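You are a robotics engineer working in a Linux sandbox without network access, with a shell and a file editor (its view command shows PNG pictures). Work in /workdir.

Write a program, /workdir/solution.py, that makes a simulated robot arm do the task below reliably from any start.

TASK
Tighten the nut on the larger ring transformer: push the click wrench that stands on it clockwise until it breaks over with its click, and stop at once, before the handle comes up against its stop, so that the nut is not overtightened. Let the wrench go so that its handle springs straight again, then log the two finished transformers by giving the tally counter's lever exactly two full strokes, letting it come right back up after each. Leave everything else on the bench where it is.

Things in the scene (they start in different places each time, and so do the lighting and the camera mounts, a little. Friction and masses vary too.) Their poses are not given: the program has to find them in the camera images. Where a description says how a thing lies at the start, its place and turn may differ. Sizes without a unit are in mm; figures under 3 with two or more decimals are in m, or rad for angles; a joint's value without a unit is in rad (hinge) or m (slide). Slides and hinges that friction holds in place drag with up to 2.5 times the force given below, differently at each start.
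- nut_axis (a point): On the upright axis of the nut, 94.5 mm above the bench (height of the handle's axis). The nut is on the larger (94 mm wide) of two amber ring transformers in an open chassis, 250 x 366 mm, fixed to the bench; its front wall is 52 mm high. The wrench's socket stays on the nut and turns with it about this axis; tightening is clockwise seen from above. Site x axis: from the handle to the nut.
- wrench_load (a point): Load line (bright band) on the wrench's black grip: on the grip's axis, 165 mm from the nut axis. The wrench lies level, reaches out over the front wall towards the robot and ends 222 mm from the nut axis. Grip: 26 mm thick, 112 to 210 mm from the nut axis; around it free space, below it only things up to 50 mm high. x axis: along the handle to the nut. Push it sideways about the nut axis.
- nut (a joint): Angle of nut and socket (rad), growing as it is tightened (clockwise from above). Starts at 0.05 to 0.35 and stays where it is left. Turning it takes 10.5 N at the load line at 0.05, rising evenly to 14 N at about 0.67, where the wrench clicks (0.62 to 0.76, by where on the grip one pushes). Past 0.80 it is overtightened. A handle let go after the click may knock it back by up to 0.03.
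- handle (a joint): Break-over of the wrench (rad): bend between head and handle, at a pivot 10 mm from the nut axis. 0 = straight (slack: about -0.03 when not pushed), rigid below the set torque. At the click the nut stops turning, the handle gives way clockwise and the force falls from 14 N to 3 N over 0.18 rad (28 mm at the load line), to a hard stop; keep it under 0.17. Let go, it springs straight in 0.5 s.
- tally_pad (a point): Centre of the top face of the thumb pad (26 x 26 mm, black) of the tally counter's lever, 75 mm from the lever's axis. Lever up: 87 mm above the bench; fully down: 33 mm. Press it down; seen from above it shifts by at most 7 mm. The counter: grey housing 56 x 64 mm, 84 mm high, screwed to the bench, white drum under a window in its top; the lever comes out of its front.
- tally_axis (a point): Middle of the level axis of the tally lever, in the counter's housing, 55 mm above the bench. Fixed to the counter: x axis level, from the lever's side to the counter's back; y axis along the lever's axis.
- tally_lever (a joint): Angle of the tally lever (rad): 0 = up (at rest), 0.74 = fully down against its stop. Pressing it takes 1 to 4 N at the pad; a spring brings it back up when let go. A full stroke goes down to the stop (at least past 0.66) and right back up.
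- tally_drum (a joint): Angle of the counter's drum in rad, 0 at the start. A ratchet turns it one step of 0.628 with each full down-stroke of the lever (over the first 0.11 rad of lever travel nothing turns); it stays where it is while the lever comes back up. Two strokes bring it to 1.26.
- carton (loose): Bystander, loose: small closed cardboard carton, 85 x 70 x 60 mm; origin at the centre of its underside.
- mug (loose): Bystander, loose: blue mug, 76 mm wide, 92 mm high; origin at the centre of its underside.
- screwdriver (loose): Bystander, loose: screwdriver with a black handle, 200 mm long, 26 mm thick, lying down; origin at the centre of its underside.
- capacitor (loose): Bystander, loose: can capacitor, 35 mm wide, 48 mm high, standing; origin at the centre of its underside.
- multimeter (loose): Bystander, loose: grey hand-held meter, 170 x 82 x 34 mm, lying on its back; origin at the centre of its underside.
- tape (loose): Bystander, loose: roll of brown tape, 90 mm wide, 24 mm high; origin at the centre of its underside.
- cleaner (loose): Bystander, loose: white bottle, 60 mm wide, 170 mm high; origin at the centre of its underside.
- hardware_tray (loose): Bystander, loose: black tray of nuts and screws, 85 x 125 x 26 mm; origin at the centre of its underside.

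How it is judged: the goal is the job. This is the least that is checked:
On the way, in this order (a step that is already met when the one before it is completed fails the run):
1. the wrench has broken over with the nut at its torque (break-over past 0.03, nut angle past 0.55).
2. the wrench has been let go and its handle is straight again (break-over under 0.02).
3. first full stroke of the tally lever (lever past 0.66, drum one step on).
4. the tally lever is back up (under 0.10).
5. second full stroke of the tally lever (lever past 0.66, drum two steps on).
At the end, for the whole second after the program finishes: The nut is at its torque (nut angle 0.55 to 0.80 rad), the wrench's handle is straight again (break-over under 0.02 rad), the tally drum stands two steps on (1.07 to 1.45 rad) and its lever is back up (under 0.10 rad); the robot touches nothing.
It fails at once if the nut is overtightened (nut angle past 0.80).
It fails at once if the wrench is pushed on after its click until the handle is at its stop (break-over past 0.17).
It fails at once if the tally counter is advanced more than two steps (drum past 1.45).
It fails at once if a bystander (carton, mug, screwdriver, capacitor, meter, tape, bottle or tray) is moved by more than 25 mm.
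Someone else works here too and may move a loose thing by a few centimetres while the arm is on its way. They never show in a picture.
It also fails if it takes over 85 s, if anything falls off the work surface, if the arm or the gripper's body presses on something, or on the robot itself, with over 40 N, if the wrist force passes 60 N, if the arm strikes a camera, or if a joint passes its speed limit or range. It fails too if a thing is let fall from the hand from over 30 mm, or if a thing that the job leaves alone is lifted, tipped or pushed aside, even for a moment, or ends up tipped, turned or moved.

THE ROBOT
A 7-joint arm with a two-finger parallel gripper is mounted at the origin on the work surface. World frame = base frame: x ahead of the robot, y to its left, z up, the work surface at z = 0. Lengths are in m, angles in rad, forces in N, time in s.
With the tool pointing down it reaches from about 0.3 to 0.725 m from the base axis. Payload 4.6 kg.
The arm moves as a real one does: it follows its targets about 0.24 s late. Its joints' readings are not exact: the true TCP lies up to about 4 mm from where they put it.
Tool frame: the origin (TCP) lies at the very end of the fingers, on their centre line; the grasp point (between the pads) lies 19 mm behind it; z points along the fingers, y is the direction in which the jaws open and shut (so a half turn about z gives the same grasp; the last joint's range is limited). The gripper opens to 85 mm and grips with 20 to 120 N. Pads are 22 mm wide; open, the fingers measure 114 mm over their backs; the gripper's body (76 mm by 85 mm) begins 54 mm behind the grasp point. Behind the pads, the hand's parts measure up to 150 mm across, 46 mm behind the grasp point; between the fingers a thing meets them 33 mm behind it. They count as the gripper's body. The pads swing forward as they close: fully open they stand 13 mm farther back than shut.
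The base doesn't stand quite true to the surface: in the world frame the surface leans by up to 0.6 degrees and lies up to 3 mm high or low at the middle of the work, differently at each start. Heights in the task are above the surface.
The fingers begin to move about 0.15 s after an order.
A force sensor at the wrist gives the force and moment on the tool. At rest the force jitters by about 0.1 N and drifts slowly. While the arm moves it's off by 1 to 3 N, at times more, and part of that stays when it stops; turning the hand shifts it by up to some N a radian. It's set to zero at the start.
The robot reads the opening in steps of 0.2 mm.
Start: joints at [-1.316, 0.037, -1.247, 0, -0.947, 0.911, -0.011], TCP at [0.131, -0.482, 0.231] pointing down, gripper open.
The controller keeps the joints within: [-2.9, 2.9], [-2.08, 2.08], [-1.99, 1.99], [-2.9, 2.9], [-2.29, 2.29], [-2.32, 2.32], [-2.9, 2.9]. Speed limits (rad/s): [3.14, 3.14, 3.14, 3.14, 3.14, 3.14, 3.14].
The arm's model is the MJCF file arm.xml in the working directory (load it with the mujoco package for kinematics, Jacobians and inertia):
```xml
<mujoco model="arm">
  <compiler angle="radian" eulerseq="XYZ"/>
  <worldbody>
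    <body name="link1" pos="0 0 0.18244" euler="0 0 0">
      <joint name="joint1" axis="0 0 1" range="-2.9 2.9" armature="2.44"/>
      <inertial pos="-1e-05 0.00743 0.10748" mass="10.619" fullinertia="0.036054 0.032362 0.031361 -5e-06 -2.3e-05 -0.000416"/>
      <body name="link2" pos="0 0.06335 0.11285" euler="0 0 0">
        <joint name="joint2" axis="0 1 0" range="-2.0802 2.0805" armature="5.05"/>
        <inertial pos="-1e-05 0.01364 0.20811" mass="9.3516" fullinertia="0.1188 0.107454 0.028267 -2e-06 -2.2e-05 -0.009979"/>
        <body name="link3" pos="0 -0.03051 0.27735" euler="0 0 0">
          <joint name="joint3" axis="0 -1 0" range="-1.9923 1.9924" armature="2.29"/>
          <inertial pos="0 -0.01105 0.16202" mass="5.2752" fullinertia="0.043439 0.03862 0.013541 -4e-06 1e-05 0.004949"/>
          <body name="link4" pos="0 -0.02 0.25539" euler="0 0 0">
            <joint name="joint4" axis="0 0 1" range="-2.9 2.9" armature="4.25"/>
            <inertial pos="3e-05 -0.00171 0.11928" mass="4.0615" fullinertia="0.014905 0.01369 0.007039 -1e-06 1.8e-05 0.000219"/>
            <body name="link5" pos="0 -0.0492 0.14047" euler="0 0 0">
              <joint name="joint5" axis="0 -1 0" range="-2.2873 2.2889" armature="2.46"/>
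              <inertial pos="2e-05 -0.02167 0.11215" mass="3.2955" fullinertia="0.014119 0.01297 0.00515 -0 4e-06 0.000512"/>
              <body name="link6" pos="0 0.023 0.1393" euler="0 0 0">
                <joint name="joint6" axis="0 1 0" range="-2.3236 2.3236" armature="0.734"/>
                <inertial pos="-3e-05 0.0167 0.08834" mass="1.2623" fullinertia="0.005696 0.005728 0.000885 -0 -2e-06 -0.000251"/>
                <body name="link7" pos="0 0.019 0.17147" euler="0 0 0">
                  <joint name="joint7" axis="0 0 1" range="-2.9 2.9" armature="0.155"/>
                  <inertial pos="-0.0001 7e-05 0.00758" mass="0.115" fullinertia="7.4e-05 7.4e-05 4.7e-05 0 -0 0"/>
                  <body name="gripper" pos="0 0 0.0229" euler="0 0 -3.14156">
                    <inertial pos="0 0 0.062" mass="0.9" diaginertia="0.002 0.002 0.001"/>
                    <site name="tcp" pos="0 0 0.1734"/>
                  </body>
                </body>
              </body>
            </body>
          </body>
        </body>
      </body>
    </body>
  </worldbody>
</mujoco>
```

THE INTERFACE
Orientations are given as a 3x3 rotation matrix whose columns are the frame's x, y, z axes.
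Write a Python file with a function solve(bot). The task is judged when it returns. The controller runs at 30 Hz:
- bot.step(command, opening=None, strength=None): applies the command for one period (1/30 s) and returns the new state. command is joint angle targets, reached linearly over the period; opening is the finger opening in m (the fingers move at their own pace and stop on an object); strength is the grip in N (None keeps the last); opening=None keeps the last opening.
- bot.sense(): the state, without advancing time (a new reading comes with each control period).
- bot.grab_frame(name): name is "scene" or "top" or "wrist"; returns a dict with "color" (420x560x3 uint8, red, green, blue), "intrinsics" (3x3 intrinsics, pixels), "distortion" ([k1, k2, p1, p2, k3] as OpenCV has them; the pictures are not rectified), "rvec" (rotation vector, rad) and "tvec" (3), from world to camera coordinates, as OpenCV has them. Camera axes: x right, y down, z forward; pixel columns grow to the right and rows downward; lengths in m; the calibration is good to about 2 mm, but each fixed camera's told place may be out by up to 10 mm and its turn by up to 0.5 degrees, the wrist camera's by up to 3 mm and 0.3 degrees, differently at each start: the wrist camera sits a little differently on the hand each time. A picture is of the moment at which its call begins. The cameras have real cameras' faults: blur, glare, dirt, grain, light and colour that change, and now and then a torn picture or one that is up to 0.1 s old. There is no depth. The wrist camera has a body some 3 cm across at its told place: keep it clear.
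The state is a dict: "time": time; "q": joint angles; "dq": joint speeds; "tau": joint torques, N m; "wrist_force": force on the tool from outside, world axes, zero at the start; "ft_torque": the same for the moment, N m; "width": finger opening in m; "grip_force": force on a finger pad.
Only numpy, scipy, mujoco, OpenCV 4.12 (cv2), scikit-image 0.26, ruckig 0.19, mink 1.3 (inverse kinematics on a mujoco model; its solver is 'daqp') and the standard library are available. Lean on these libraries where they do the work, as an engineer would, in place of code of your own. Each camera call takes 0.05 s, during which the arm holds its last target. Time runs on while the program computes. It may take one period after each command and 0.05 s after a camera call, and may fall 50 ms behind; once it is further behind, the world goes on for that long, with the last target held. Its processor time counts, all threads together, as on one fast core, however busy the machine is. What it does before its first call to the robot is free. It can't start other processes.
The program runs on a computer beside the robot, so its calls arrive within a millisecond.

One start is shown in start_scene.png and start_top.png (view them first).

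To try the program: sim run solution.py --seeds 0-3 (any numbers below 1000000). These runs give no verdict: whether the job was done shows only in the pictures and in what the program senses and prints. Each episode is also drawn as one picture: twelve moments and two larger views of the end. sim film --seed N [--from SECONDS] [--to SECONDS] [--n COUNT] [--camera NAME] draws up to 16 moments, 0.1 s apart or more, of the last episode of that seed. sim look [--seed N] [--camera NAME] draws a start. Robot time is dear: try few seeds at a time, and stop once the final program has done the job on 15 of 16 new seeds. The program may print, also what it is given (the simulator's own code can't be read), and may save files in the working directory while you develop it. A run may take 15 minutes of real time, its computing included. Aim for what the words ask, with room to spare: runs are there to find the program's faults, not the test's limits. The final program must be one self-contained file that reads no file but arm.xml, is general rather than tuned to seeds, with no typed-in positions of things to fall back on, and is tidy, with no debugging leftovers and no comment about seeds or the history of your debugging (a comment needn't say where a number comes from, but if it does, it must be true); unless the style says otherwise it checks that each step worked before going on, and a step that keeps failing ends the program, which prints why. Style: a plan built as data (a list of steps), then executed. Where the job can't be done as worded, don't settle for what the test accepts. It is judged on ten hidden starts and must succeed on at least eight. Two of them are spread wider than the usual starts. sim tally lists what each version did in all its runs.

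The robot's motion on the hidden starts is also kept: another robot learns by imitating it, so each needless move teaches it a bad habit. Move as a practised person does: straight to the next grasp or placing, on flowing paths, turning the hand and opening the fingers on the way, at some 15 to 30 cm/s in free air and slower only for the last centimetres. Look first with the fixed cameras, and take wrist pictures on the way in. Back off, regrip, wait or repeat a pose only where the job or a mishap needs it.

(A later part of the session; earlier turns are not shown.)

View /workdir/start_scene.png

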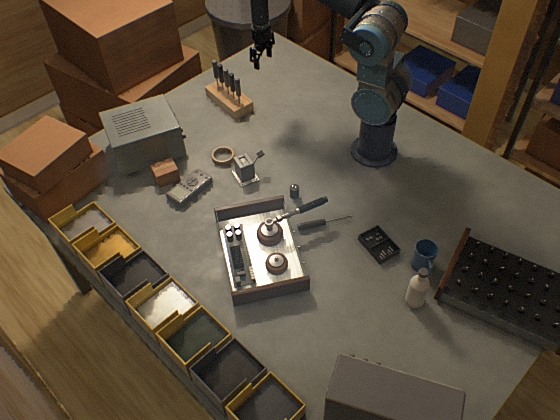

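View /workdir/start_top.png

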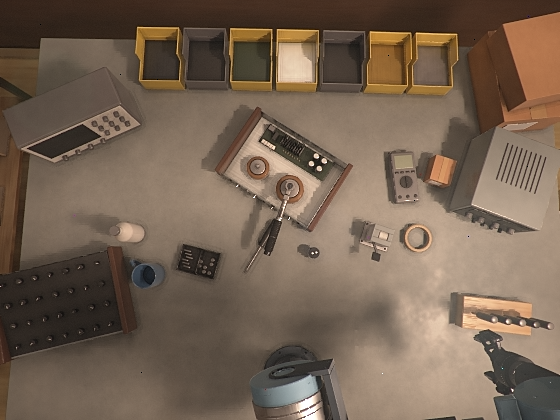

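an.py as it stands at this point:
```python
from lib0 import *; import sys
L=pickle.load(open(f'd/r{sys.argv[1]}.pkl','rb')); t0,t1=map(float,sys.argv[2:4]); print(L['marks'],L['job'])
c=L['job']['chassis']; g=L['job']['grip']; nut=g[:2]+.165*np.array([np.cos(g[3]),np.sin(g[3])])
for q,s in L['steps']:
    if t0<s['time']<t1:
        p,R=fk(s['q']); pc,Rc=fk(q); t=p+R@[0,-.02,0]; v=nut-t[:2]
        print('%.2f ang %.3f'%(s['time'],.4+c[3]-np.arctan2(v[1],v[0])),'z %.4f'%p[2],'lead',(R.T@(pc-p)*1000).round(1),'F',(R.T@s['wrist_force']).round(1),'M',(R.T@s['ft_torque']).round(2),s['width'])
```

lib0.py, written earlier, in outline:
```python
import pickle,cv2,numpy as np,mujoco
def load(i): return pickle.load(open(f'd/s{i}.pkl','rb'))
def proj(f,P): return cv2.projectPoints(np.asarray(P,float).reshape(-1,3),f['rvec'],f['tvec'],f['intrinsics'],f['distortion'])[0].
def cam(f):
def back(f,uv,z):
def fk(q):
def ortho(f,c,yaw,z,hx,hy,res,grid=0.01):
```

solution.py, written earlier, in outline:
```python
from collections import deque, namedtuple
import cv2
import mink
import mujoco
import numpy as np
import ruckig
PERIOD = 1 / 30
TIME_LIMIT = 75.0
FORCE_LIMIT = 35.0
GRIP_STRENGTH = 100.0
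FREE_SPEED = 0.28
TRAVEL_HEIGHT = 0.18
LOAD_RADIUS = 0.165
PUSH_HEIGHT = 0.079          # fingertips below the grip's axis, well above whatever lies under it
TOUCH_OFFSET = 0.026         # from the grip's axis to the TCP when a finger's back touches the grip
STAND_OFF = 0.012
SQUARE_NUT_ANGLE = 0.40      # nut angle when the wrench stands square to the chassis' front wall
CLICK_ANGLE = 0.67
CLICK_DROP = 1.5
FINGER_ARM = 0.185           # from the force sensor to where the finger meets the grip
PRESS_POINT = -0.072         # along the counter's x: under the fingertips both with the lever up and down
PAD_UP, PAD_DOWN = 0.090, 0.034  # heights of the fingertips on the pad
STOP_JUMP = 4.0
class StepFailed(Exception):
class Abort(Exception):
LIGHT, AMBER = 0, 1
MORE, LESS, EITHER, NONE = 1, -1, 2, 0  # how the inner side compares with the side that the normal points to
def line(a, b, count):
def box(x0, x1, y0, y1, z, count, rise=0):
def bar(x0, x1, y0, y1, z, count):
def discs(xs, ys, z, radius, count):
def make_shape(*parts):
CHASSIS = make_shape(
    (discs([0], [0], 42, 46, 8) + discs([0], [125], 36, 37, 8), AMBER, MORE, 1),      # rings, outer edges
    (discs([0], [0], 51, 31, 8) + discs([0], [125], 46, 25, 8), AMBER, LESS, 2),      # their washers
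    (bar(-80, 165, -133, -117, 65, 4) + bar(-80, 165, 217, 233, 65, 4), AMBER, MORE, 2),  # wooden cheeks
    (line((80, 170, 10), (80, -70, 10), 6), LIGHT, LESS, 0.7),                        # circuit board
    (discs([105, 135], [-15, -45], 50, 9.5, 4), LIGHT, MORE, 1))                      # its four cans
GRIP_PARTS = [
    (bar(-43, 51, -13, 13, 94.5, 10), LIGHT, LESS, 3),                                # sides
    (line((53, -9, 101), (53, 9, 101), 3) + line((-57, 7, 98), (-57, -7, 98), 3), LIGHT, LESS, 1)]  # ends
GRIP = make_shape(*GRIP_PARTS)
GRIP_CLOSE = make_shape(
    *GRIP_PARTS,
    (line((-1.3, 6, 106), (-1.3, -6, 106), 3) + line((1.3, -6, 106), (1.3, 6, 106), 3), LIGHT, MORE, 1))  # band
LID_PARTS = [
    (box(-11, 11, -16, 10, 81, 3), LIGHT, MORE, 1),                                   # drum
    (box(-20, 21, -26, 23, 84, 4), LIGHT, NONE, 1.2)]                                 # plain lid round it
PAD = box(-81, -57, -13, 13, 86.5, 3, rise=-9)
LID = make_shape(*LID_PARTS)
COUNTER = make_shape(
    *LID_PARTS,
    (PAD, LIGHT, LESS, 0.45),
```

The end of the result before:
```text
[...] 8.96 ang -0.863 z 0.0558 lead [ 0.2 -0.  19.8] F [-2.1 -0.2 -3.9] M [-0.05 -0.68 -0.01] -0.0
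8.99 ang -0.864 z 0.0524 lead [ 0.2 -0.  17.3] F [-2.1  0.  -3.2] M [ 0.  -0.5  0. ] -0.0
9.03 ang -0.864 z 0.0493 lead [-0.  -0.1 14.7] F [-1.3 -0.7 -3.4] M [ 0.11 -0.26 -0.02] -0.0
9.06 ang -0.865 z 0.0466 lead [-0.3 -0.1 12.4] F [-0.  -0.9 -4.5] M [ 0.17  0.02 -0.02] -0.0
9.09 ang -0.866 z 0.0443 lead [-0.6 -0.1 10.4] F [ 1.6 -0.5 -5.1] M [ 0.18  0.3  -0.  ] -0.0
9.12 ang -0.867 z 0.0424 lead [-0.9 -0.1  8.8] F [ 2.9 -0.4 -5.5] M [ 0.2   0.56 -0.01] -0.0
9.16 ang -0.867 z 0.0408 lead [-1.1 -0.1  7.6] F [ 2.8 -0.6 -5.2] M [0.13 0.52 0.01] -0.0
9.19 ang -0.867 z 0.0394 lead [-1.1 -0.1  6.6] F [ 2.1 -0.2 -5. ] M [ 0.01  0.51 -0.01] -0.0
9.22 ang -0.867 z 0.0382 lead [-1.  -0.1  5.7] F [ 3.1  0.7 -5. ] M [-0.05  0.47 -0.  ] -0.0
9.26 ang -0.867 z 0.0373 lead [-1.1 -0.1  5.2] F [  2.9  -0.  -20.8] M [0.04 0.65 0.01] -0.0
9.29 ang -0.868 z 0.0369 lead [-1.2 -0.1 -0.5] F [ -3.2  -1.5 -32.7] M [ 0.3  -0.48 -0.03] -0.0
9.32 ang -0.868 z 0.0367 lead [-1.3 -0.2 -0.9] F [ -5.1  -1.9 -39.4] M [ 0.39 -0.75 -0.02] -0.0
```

```bash
cd /workdir; python an.py 3 9.1 13.2 | cut -c1-110; python - <<'E'
from lib0 import *
ims=[]
for s in (3,4):
    L=pickle.load(open(f'd/r{s}.pkl','rb')); ims+=[f['color'][...,::-1] for n,st,f in L['frames'] if n=='wrist']
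ims=ims[:9]
cv2.imwrite('pics/z.png',np.vstack([np.hstack(ims[i*3:i*3+3]) for i in range(3)]))
E
```

View /workdir/pics/z.png

View /workdir/pics/film_45_3.png

```text
[('find the wrench and the counter', 0.0), ('bring the fingers beside the grip', 0.4083), ('push the wrench un
9.12 ang -0.096 z 0.0365 lead [-0.7 -0.1  7.6] F [ 1.6 -2.9 -5.4] M [ 0.65  0.33 -0.03] -0.0
9.16 ang -0.096 z 0.0351 lead [-0.9 -0.1  6.6] F [ 2.4 -3.3 -6.3] M [ 0.67  0.47 -0.02] -0.0
9.19 ang -0.097 z 0.0340 lead [-1.1 -0.1  5.8] F [ 2.8 -3.4 -6.6] M [ 0.72  0.6  -0.01] -0.0
9.22 ang -0.097 z 0.0330 lead [-1.2 -0.1  5.1] F [ 2.5 -3.2 -6.2] M [ 0.6   0.59 -0.01] 0.0
9.26 ang -0.097 z 0.0321 lead [-1.3 -0.2  4.6] F [ 2.4 -2.6 -6.6] M [ 0.49  0.63 -0.03] 0.0
9.29 ang -0.097 z 0.0314 lead [-1.4 -0.2  4.3] F [ 2.4 -2.  -6.9] M [ 0.44  0.64 -0.01] 0.0
9.32 ang -0.098 z 0.0307 lead [-1.4 -0.3  4. ] F [ 2.4 -1.4 -6.7] M [ 0.39  0.62 -0.01] 0.0
9.36 ang -0.098 z 0.0301 lead [-1.5 -0.3  3.7] F [ 2.4 -1.7 -7. ] M [ 0.35  0.63 -0.03] -0.0
9.39 ang -0.098 z 0.0296 lead [-1.5 -0.3  3.6] F [ 2.5 -1.6 -9.2] M [ 0.36  0.7  -0.01] -0.0
9.43 ang -0.098 z 0.0292 lead [-1.7 -0.4  3.6] F [  0.6  -3.3 -18.7] M [ 0.65  0.36 -0.03] -0.0
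9.46 ang -0.098 z 0.0291 lead [-1.7 -0.4 -0.3] F [ -0.5  -4.  -24.3] M [ 0.82  0.19 -0.04] -0.0
9.49 ang -0.099 z 0.0289 lead [-1.8 -0.4 -0.7] F [ -1.7  -4.7 -28.5] M [ 0.94 -0.05 -0.05] -0.0
9.53 ang -0.099 z 0.0289 lead [-1.8 -0.4 -1.5] F [ -2.4  -4.9 -29.1] M [ 1.02 -0.2  -0.04] -0.0
9.56 ang -0.099 z 0.0289 lead [-1.8 -0.4 -2.9] F [ -2.3  -4.9 -29.3] M [ 1.   -0.19 -0.05] -0.0
9.59 ang -0.099 z 0.0289 lead [-1.8 -0.4 -5.2] F [ -2.6  -5.  -28.8] M [ 1.02 -0.22 -0.05] -0.0
9.62 ang -0.099 z 0.0290 lead [-1.8 -0.5 -8.3] F [ -3.7  -5.2 -25. ] M [ 1.02 -0.49 -0.03] -0.0
9.66 ang -0.098 z 0.0293 lead [ -1.6  -0.4 -12. ] F [ -1.5  -3.6 -16.1] M [ 0.73 -0.1  -0.03] -0.0
9.69 ang -0.098 z 0.0299 lead [ -1.5  -0.3 -16.1] F [ 0.5 -1.1 -4.4] M [ 0.3   0.17 -0.02] -0.0
9.72 ang -0.097 z 0.0308 lead [ -1.2  -0.2 -20. ] F [-0.3  0.9 -1.7] M [-0.11 -0.    0.01] 0.0
9.76 ang -0.096 z 0.0323 lead [ -0.9  -0.1 -23.5] F [-1.6  2.  -1.6] M [-0.42 -0.31  0.02] -0.0
9.79 ang -0.095 z 0.0345 lead [ -0.6   0.1 -26.3] F [-2.8  1.2 -0.9] M [-0.35 -0.38  0.01] -0.0
9.82 ang -0.094 z 0.0374 lead [ -0.3   0.3 -28.4] F [-2.6  1.6 -0.9] M [-0.26 -0.44  0.  ] -0.0
9.86 ang -0.094 z 0.0408 lead [ -0.1   0.4 -30. ] F [-2.5  1.1 -1. ] M [-0.16 -0.47 -0.  ] -0.0
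9.89 ang -0.094 z 0.0446 lead [ -0.    0.4 -31.2] F [-2.   0.6 -0.9] M [-0.05 -0.44 -0.  ] -0.0
9.93 ang -0.094 z 0.0488 lead [ -0.1   0.4 -31.9] F [-1.2  0.1 -1.7] M [ 0.05 -0.36  0.02] -0.0
9.96 ang -0.094 z 0.0532 lead [ -0.2   0.3 -32.1] F [-1.  -0.5 -0.3] M [ 0.24 -0.16  0.  ] 0.0
9.99 ang -0.095 z 0.0578 lead [ -0.5   0.1 -31.5] F [ 0.4 -0.5  1.5] M [0.17 0.12 0.  ] 0.0
10.03 ang -0.096 z 0.0625 lead [ -0.8  -0.  -30. ] F [ 0.3 -1.4  0. ] M [0.07 0.18 0.  ] 0.0
10.06 ang -0.097 z 0.0672 lead [ -1.   -0.1 -27.6] F [ 1.1 -1.1 -0.1] M [0.02 0.18 0.  ] 0.0
10.09 ang -0.097 z 0.0717 lead [ -1.   -0.2 -24.5] F [ 1.1 -0.5 -0. ] M [-0.    0.18 -0.01] 0.0
10.12 ang -0.097 z 0.0759 lead [ -0.9  -0.3 -21. ] F [ 0.  -0.9 -0.1] M [0.01 0.17 0.  ] 0.0
10.16 ang -0.097 z 0.0798 lead [ -0.8  -0.3 -17.4] F [0.4 0.2 0.3] M [ 0.    0.16 -0.01] 0.0
10.19 ang -0.097 z 0.0833 lead [ -0.8  -0.3 -14. ] F [ 0.6 -0.3 -0.5] M [ 0.01  0.15 -0.  ] 0.0
10.22 ang -0.096 z 0.0862 lead [ -0.7  -0.3 -11.1] F [ 0.1  0.4 -0.5] M [-0.01 -0.    0.  ] 0.0
10.26 ang -0.096 z 0.0885 lead [-0.5 -0.2 -8.7] F [ 0.   0.8 -0.7] M [-0. -0.  0.] 0.0
10.29 ang -0.096 z 0.0904 lead [-0.4 -0.2 -6.8] F [-0.3  1.  -0.7] M [ 0.   -0.02 -0.01] 0.0
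10.38 ang -0.095 z 0.0936 lead [-0.2 -0.1 -3.1] F [-0.4 -0.4  0.2] M [-0.01 -0.   -0.01] 0.0
10.41 ang -0.095 z 0.0944 lead [-0.1 -0.1 -1.2] F [-0.4  0.2  0.6] M [ 0.01  0.01 -0.  ] 0.0
10.44 ang -0.095 z 0.0950 lead [-0.1 -0.1  1.3] F [-0.8  0.2  0.6] M [0.01 0.   0.01] 0.0
10.47 ang -0.095 z 0.0953 lead [-0.  -0.   4.3] F [-0.6  0.   0.3] M [ 0.01 -0.02 -0.01] 0.0
10.51 ang -0.095 z 0.0954 lead [-0.  -0.   7.6] F [-0.4 -0.   0.3] M [ 0.01 -0.   -0.  ] 0.0
10.54 ang -0.095 z 0.0954 lead [-0.  -0.  11.1] F [-0.1  0.  -0.3] M [-0.02  0.02  0.01] 0.0
10.57 ang -0.094 z 0.0950 lead [ 0.2  0.1 14.5] F [-0.4 -0.1 -0.1] M [ 0.   -0.01  0.01] 0.0
10.61 ang -0.094 z 0.0940 lead [ 0.3  0.1 17.1] F [-0.5  0.5 -0. ] M [-0. -0. -0.] 0.0
10.64 ang -0.094 z 0.0923 lead [ 0.2  0.1 19.1] F [-0.9  0.2  0.3] M [ 0.   -0.01  0.01] 0.0
10.68 ang -0.094 z 0.0902 lead [ 0.1  0.  20.6] F [-0.7  0.1  0.5] M [-0.01 -0.01 -0.  ] 0.0
10.71 ang -0.095 z 0.0877 lead [-0.1 -0.  21.8] F [ 0.7 -0.1  0.3] M [-0.01 -0.    0.  ] 0.0
10.74 ang -0.095 z 0.0848 lead [-0.1 -0.1 22.6] F [ 0.1 -0.6 -0.2] M [-0.01 -0.05  0.  ] 0.0
10.78 ang -0.095 z 0.0818 lead [-0.1 -0.1 23.3] F [-1.2 -0.4  0.1] M [-0.   -0.14 -0.  ] 0.0
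10.81 ang -0.095 z 0.0786 lead [ 0.  -0.1 23.7] F [-1.2 -1.  -0.8] M [ 0.   -0.14 -0.  ] 0.0
10.84 ang -0.095 z 0.0753 lead [ 0.1 -0.1 24.1] F [-1.6 -0.7 -1.5] M [ 0.01 -0.31  0.01] -0.0
10.88 ang -0.094 z 0.0719 lead [ 0.2 -0.  24.4] F [-3.4  0.  -4.5] M [-0.04 -0.66  0.01] -0.0
10.91 ang -0.094 z 0.0685 lead [ 0.4 -0.  24.6] F [-4.   0.4 -4.8] M [-0.01 -0.73  0.01] -0.0
10.94 ang -0.094 z 0.0649 lead [ 0.4 -0.  24.6] F [-4.2  0.1 -4.8] M [ 0.02 -0.77  0.01] -0.0
10.97 ang -0.094 z 0.0614 lead [ 0.4 -0.  24.3] F [-3.6  0.1 -4.7] M [ 0.02 -0.84  0.01] -0.0
11.01 ang -0.094 z 0.0578 lead [ 0.4 -0.  23.4] F [-4.  -0.3 -4.4] M [ 0.01 -0.89  0.02] -0.0
11.04 ang -0.094 z 0.0542 lead [ 0.4 -0.  21.7] F [-5.7 -0.4 -5.3] M [ 0.06 -1.   -0.  ] -0.0
11.07 ang -0.094 z 0.0507 lead [ 0.5 -0.  19.3] F [-6.7 -0.4 -4.3] M [-0.08 -1.17  0.  ] -0.0
11.11 ang -0.094 z 0.0473 lead [ 0.5  0.  16.8] F [-5.5  0.3 -4.8] M [-0.07 -0.94  0.02] -0.0
11.14 ang -0.094 z 0.0443 lead [ 0.4 -0.  14.2] F [-3.7 -0.6 -4. ] M [ 0.11 -0.65 -0.  ] -0.0
11.18 ang -0.094 z 0.0416 lead [ 0.2 -0.1 11.9] F [-1.8 -2.5 -4.4] M [ 0.41 -0.28 -0.  ] -0.0
11.21 ang -0.095 z 0.0393 lead [-0.  -0.2 10. ] F [ 0.6 -4.3 -5.7] M [ 0.75  0.1  -0.04] -0.0
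11.24 ang -0.096 z 0.0374 lead [-0.2 -0.3  8.5] F [ 1.1 -5.3 -5.9] M [ 0.96  0.4  -0.04] 0.0
11.28 ang -0.096 z 0.0358 lead [-0.4 -0.4  7.2] F [ 1.7 -4.4 -5.3] M [ 0.82  0.45 -0.03] 0.0
11.31 ang -0.097 z 0.0345 lead [-0.6 -0.5  6.3] F [ 2.3 -3.9 -5.5] M [ 0.71  0.52 -0.03] 0.0
11.34 ang -0.097 z 0.0333 lead [-0.7 -0.6  5.5] F [ 2.3 -3.  -6.3] M [ 0.65  0.55 -0.03] 0.0
11.38 ang -0.097 z 0.0324 lead [-0.8 -0.6  4.9] F [ 2.8 -3.1 -6.6] M [0.56 0.58 0.  ] 0.0
11.41 ang -0.098 z 0.0316 lead [-0.9 -0.7  4.5] F [ 2.8 -2.8 -6.4] M [ 0.49  0.59 -0.01] 0.0
11.44 ang -0.098 z 0.0308 lead [-1.  -0.7  4.1] F [ 2.4 -2.3 -6.5] M [ 0.44  0.62 -0.  ] 0.0
11.47 ang -0.098 z 0.0302 lead [-1.  -0.7  3.8] F [ 2.3 -2.1 -6.5] M [ 0.39  0.62 -0.  ] 0.0
11.51 ang -0.098 z 0.0296 lead [-1.1 -0.8  3.6] F [ 2.7 -1.9 -6.6] M [ 0.34  0.6  -0.02] 0.0
11.54 ang -0.098 z 0.0292 lead [-1.2 -0.8  3.5] F [  2.1  -2.8 -15.3] M [ 0.55  0.62 -0.02] -0.0
11.57 ang -0.099 z 0.0290 lead [-1.3 -0.9 -0.3] F [ -0.2  -4.1 -22. ] M [ 0.79  0.22 -0.04] -0.0
11.61 ang -0.099 z 0.0288 lead [-1.3 -0.9 -0.7] F [ -1.   -4.7 -26.4] M [ 0.92  0.04 -0.01] -0.0
11.64 ang -0.099 z 0.0288 lead [-1.3 -0.9 -1.5] F [ -2.  -5. -27.] M [ 0.98 -0.12 -0.02] -0.0
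11.68 ang -0.099 z 0.0288 lead [-1.3 -0.9 -3. ] F [ -2.   -4.8 -27. ] M [ 0.96 -0.12 -0.04] -0.0
11.71 ang -0.099 z 0.0288 lead [-1.3 -0.9 -5.3] F [ -2.1  -5.2 -26.8] M [ 0.98 -0.13 -0.05] -0.0
11.74 ang -0.099 z 0.0289 lead [-1.3 -0.9 -8.4] F [ -3.1  -5.2 -23.2] M [ 0.99 -0.42 -0.04] -0.0
11.78 ang -0.099 z 0.0292 lead [ -1.2  -0.8 -12.1] F [ -1.4  -3.5 -14.7] M [ 0.72 -0.07 -0.04] -0.0
11.81 ang -0.098 z 0.0297 lead [ -1.1  -0.8 -16.1] F [-0.1 -1.7 -3.6] M [ 0.3   0.16 -0.02] -0.0
11.84 ang -0.097 z 0.0307 lead [ -0.8  -0.6 -20.1] F [-0.2  0.2 -1. ] M [-0.1  -0.02  0.  ] 0.0
11.88 ang -0.097 z 0.0322 lead [ -0.5  -0.5 -23.5] F [-1.2  1.8 -0.9] M [-0.41 -0.33  0.02] -0.0
11.91 ang -0.095 z 0.0345 lead [ -0.2  -0.3 -26.3] F [-1.4  2.3 -1. ] M [-0.35 -0.39  0.01] -0.0
11.94 ang -0.095 z 0.0373 lead [  0.1  -0.2 -28.4] F [-1.9  0.4 -0.6] M [-0.23 -0.44 -0.01] -0.0
11.97 ang -0.094 z 0.0408 lead [  0.3  -0.1 -30. ] F [-2.6  0.1  0.2] M [-0.12 -0.46 -0.  ] -0.0
12.01 ang -0.094 z 0.0446 lead [  0.3  -0.1 -31.2] F [-1.8  0.2  0.2] M [-0.02 -0.43 -0.01] -0.0
12.04 ang -0.094 z 0.0488 lead [  0.2  -0.1 -32. ] F [-1.9 -0.1 -0.5] M [ 0.04 -0.36 -0.01] -0.0
12.07 ang -0.095 z 0.0532 lead [  0.   -0.2 -32.6] F [-1.2 -0.4 -0.3] M [ 0.21 -0.22 -0.01] 0.0
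12.11 ang -0.096 z 0.0578 lead [ -0.2  -0.3 -33. ] F [ 0.4 -0.6 -1.2] M [0.16 0.1  0.01] 0.0
12.14 ang -0.096 z 0.0625 lead [ -0.5  -0.5 -33.3] F [ 1.6 -0.1 -1.5] M [0.05 0.17 0.01] 0.0
12.18 ang -0.097 z 0.0673 lead [ -0.7  -0.6 -33.5] F [ 0.6  0.2 -1.1] M [0.02 0.19 0.  ] 0.0
12.21 ang -0.097 z 0.0721 lead [ -0.7  -0.6 -33.7] F [ 0.3  0.4 -1.3] M [ 0.    0.17 -0.01] 0.0
12.24 ang -0.097 z 0.0770 lead [ -0.7  -0.6 -33.8] F [ 0.4 -0.  -1.2] M [-0.    0.15  0.01] 0.0
12.28 ang -0.097 z 0.0818 lead [ -0.6  -0.5 -34. ] F [-0.1 -0.2 -1.3] M [-0.01  0.15  0.02] 0.0
12.31 ang -0.097 z 0.0867 lead [ -0.6  -0.5 -34.1] F [-1.3 -0.6 -0.4] M [ 0.   -0.01  0.01] 0.0
12.34 ang -0.096 z 0.0916 lead [ -0.4  -0.4 -34.2] F [-0.4  0.7  0.1] M [ 0.   -0.01  0.01] 0.0
12.38 ang -0.096 z 0.0965 lead [ -0.4  -0.4 -34.1] F [-0.6 -1.   0.3] M [-0.   -0.01 -0.  ] 0.0
12.41 ang -0.096 z 0.1014 lead [ -0.4  -0.4 -33.5] F [ 0.4 -0.   0. ] M [-0.    0.01 -0.01] 0.0
12.44 ang -0.096 z 0.1064 lead [ -0.4  -0.4 -32.2] F [0.2 0.3 1. ] M [ 0.   -0.    0.01] 0.0
12.47 ang -0.096 z 0.1113 lead [ -0.4  -0.4 -30.1] F [-0.7  0.7  0.1] M [ 0.02 -0.01 -0.01] 0.0
12.51 ang -0.096 z 0.1161 lead [ -0.4  -0.4 -27.3] F [-0.  -0.  -0.3] M [ 0.   -0.01 -0.02] 0.0
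12.54 ang -0.096 z 0.1207 lead [ -0.4  -0.4 -23.8] F [ 0.3  0.3 -0.4] M [-0.  0.  0.] 0.0
12.57 ang -0.096 z 0.1250 lead [ -0.4  -0.4 -20.1] F [-0.1 -0.   0.4] M [-0.   -0.01 -0.  ] 0.0
12.61 ang -0.096 z 0.1288 lead [ -0.4  -0.4 -16.4] F [-0.1  0.2  0. ] M [ 0.   -0.    0.01] 0.0
12.64 ang -0.096 z 0.1321 lead [ -0.4  -0.4 -13.1] F [ 0.4  0.6 -0.5] M [-0. -0.  0.] 0.0
12.68 ang -0.096 z 0.1349 lead [ -0.3  -0.4 -10.3] F [ 0.1 -0.6 -0.4] M [-0.01 -0.01  0.  ] 0.0
12.71 ang -0.096 z 0.1372 lead [-0.3 -0.4 -8.1] F [ 0.2 -1.  -0.2] M [ 0.01 -0.01  0.  ] 0.0
12.74 ang -0.096 z 0.1389 lead [-0.2 -0.3 -6.3] F [ 0.1 -0.2  0.1] M [ 0.01 -0.03  0.  ] 0.0
```

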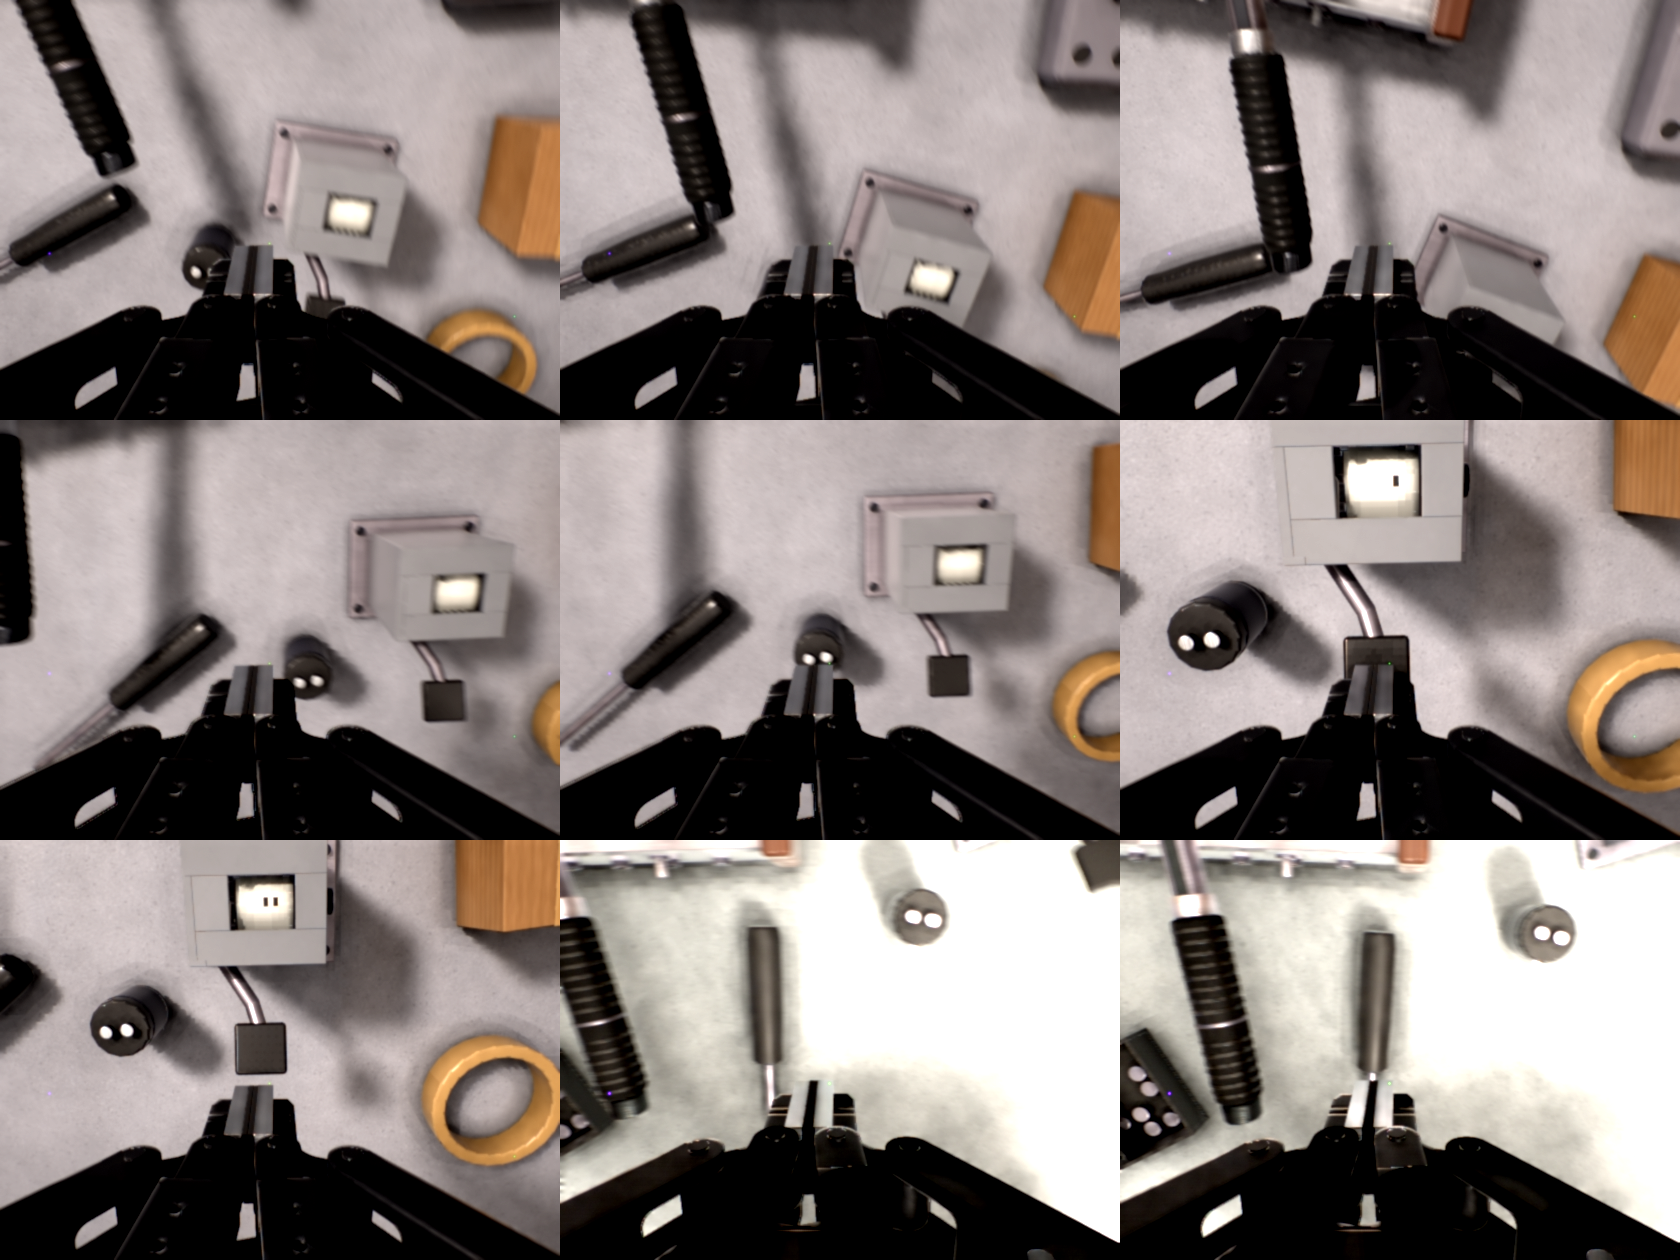

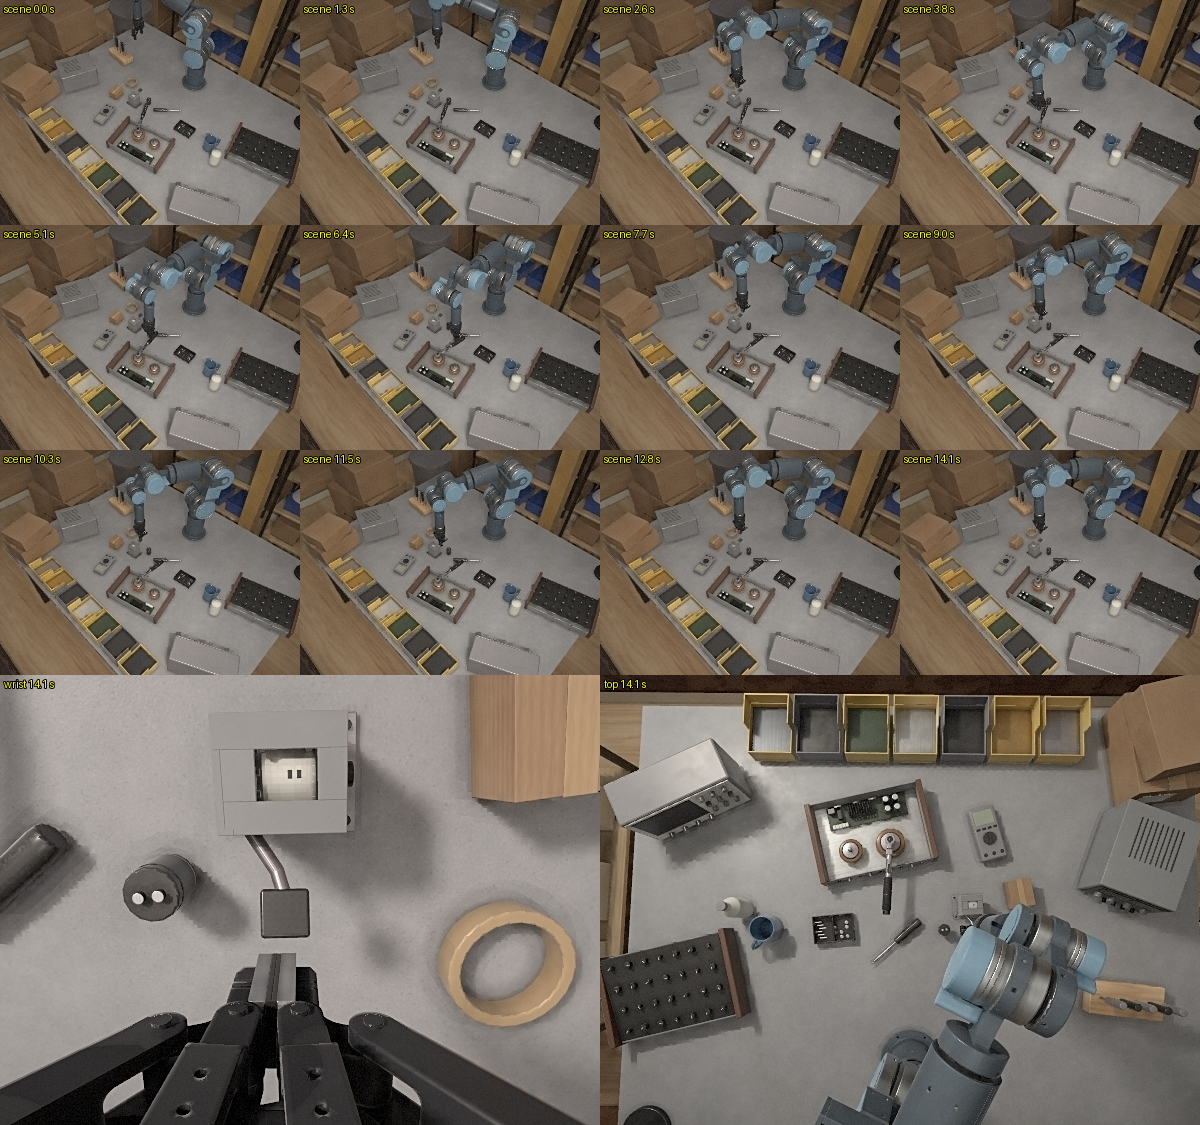

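```bash
cd /workdir; python - <<'E'
from lib0 import *; from solution import *
L=pickle.load(open('d/r3.pkl','rb')); k=L['job']['counter']; fr=[f for n,st,f in L['frames'] if n=='wrist']
ims=[]
for f in fr[-2:]:
    p,s=fit_close(View(f),COUNTER,COUNTER_CLOSE,k); print(p,s,k)
    ims.append(ortho(f,p,p[3],p[2]+.079,(-.03,.03),(-.03,.03),.0001))
cv2.imwrite('pics/z.png',np.hstack(ims))
# false scores
rng=np.random.default_rng(0); A=[];B=[]
for s in (4,14):
    log,fr=pickle.load(open(f'd/ex1_{s}.pkl','rb')); D=load(s); t,sd=View(D['top'][0]),View(D['scene'][0]); c,g,_,_=find_wrench(t,sd); k,_=find_counter(t,sd)
    for f in fr:
        v=View(f)
        for _ in range(25):
            p=np.r_[back(f,(rng.uniform(100,460),rng.uniform(40,230)),.085)[:2],0,rng.uniform(-.5,.5)]
            if apart(p,k)>.06: A.append(fit_close(v,COUNTER,COUNTER_CLOSE,p)[1])
            if apart(p,g)>.1: B.append(fit_close(v,GRIP,GRIP_CLOSE,p)[1])
print(np.percentile(A,[50,90,99,100]),np.percentile(B,[50,90,99,100]))
class Bot:
    def __init__(s): s.q=load(0)['s']['q']; s.t=0; s.v=0
    def sense(s): return dict(time=s.t,q=s.q,wrist_force=np.zeros(3),ft_torque=np.zeros(3))
    def step(s,q,*a): s.v=max(s.v,abs(q-s.q).max()*30); s.q=q.copy(); s.t+=1/30; return s.sense()
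for g in [(.33,.35,.08,-.8),(.3,0,.03,.8),(.72,0,.03,.5),(.45,-.56,.03,.9),(.62,.35,.08,-1.2),(.28,-.2,.03,-.9)]:
    b=Bot(); a=Arm(b); a.glide_over(np.array(g)); a.glide_to_height(.18,.05); e=0
    while a.time_left()>0: a.tick(); e=max(e,np.linalg.norm((a.pose-a.target(a.time))[:3]))
    a.glide_to_height(g[2],.1); a.run(); print(g,a.pose-g,round(e,4),round(b.v,2),b.q.round(2))
E
```

View /workdir/pics/z.png

```text
[ 0.4767 -0.172  -0.0057  0.0497] 0.7615695595741272 [ 0.4766 -0.1723 -0.0069  0.0571]
[ 0.4767 -0.172  -0.0069  0.0637] 0.8511655330657959 [ 0.4766 -0.1723 -0.0069  0.0571]
[0.3873 0.5117 0.6359 0.7193] [0.3285 0.4522 0.625  0.6597]
(0.33, 0.35, 0.08, -0.8) [0. 0. 0. 0.] 0.0001 1.17 [ 0.8   0.01 -1.59  0.   -0.9   0.64  1.6 ]
(0.3, 0, 0.03, 0.8) [0.0003 0.     0.0002 0.    ] 0.0001 0.99 [-0.02 -0.32 -1.94 -0.   -1.58 -0.06 -0.82]
(0.72, 0, 0.03, 0.5) [-0.0002  0.     -0.      0.    ] 0.0003 0.91 [-0.01  0.84 -0.76  0.   -0.53  1.01 -0.51]
(0.45, -0.56, 0.03, 0.9) [-0.0001  0.0001 -0.     -0.    ] 0.0003 1.2 [-0.9   0.83 -0.77  0.   -0.54  1.01 -1.8 ]
(0.62, 0.35, 0.08, -1.2) [-0.0002 -0.0001 -0.      0.    ] 0.0003 0.98 [ 0.51  0.78 -0.74  0.   -0.56  1.07  1.71]
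(0.28, -0.2, 0.03, -0.9) [ 0.0001 -0.0001  0.0001 -0.    ] 0.0001 0.74 [-0.64 -0.3  -1.94 -0.   -1.27  0.24  0.26]
```

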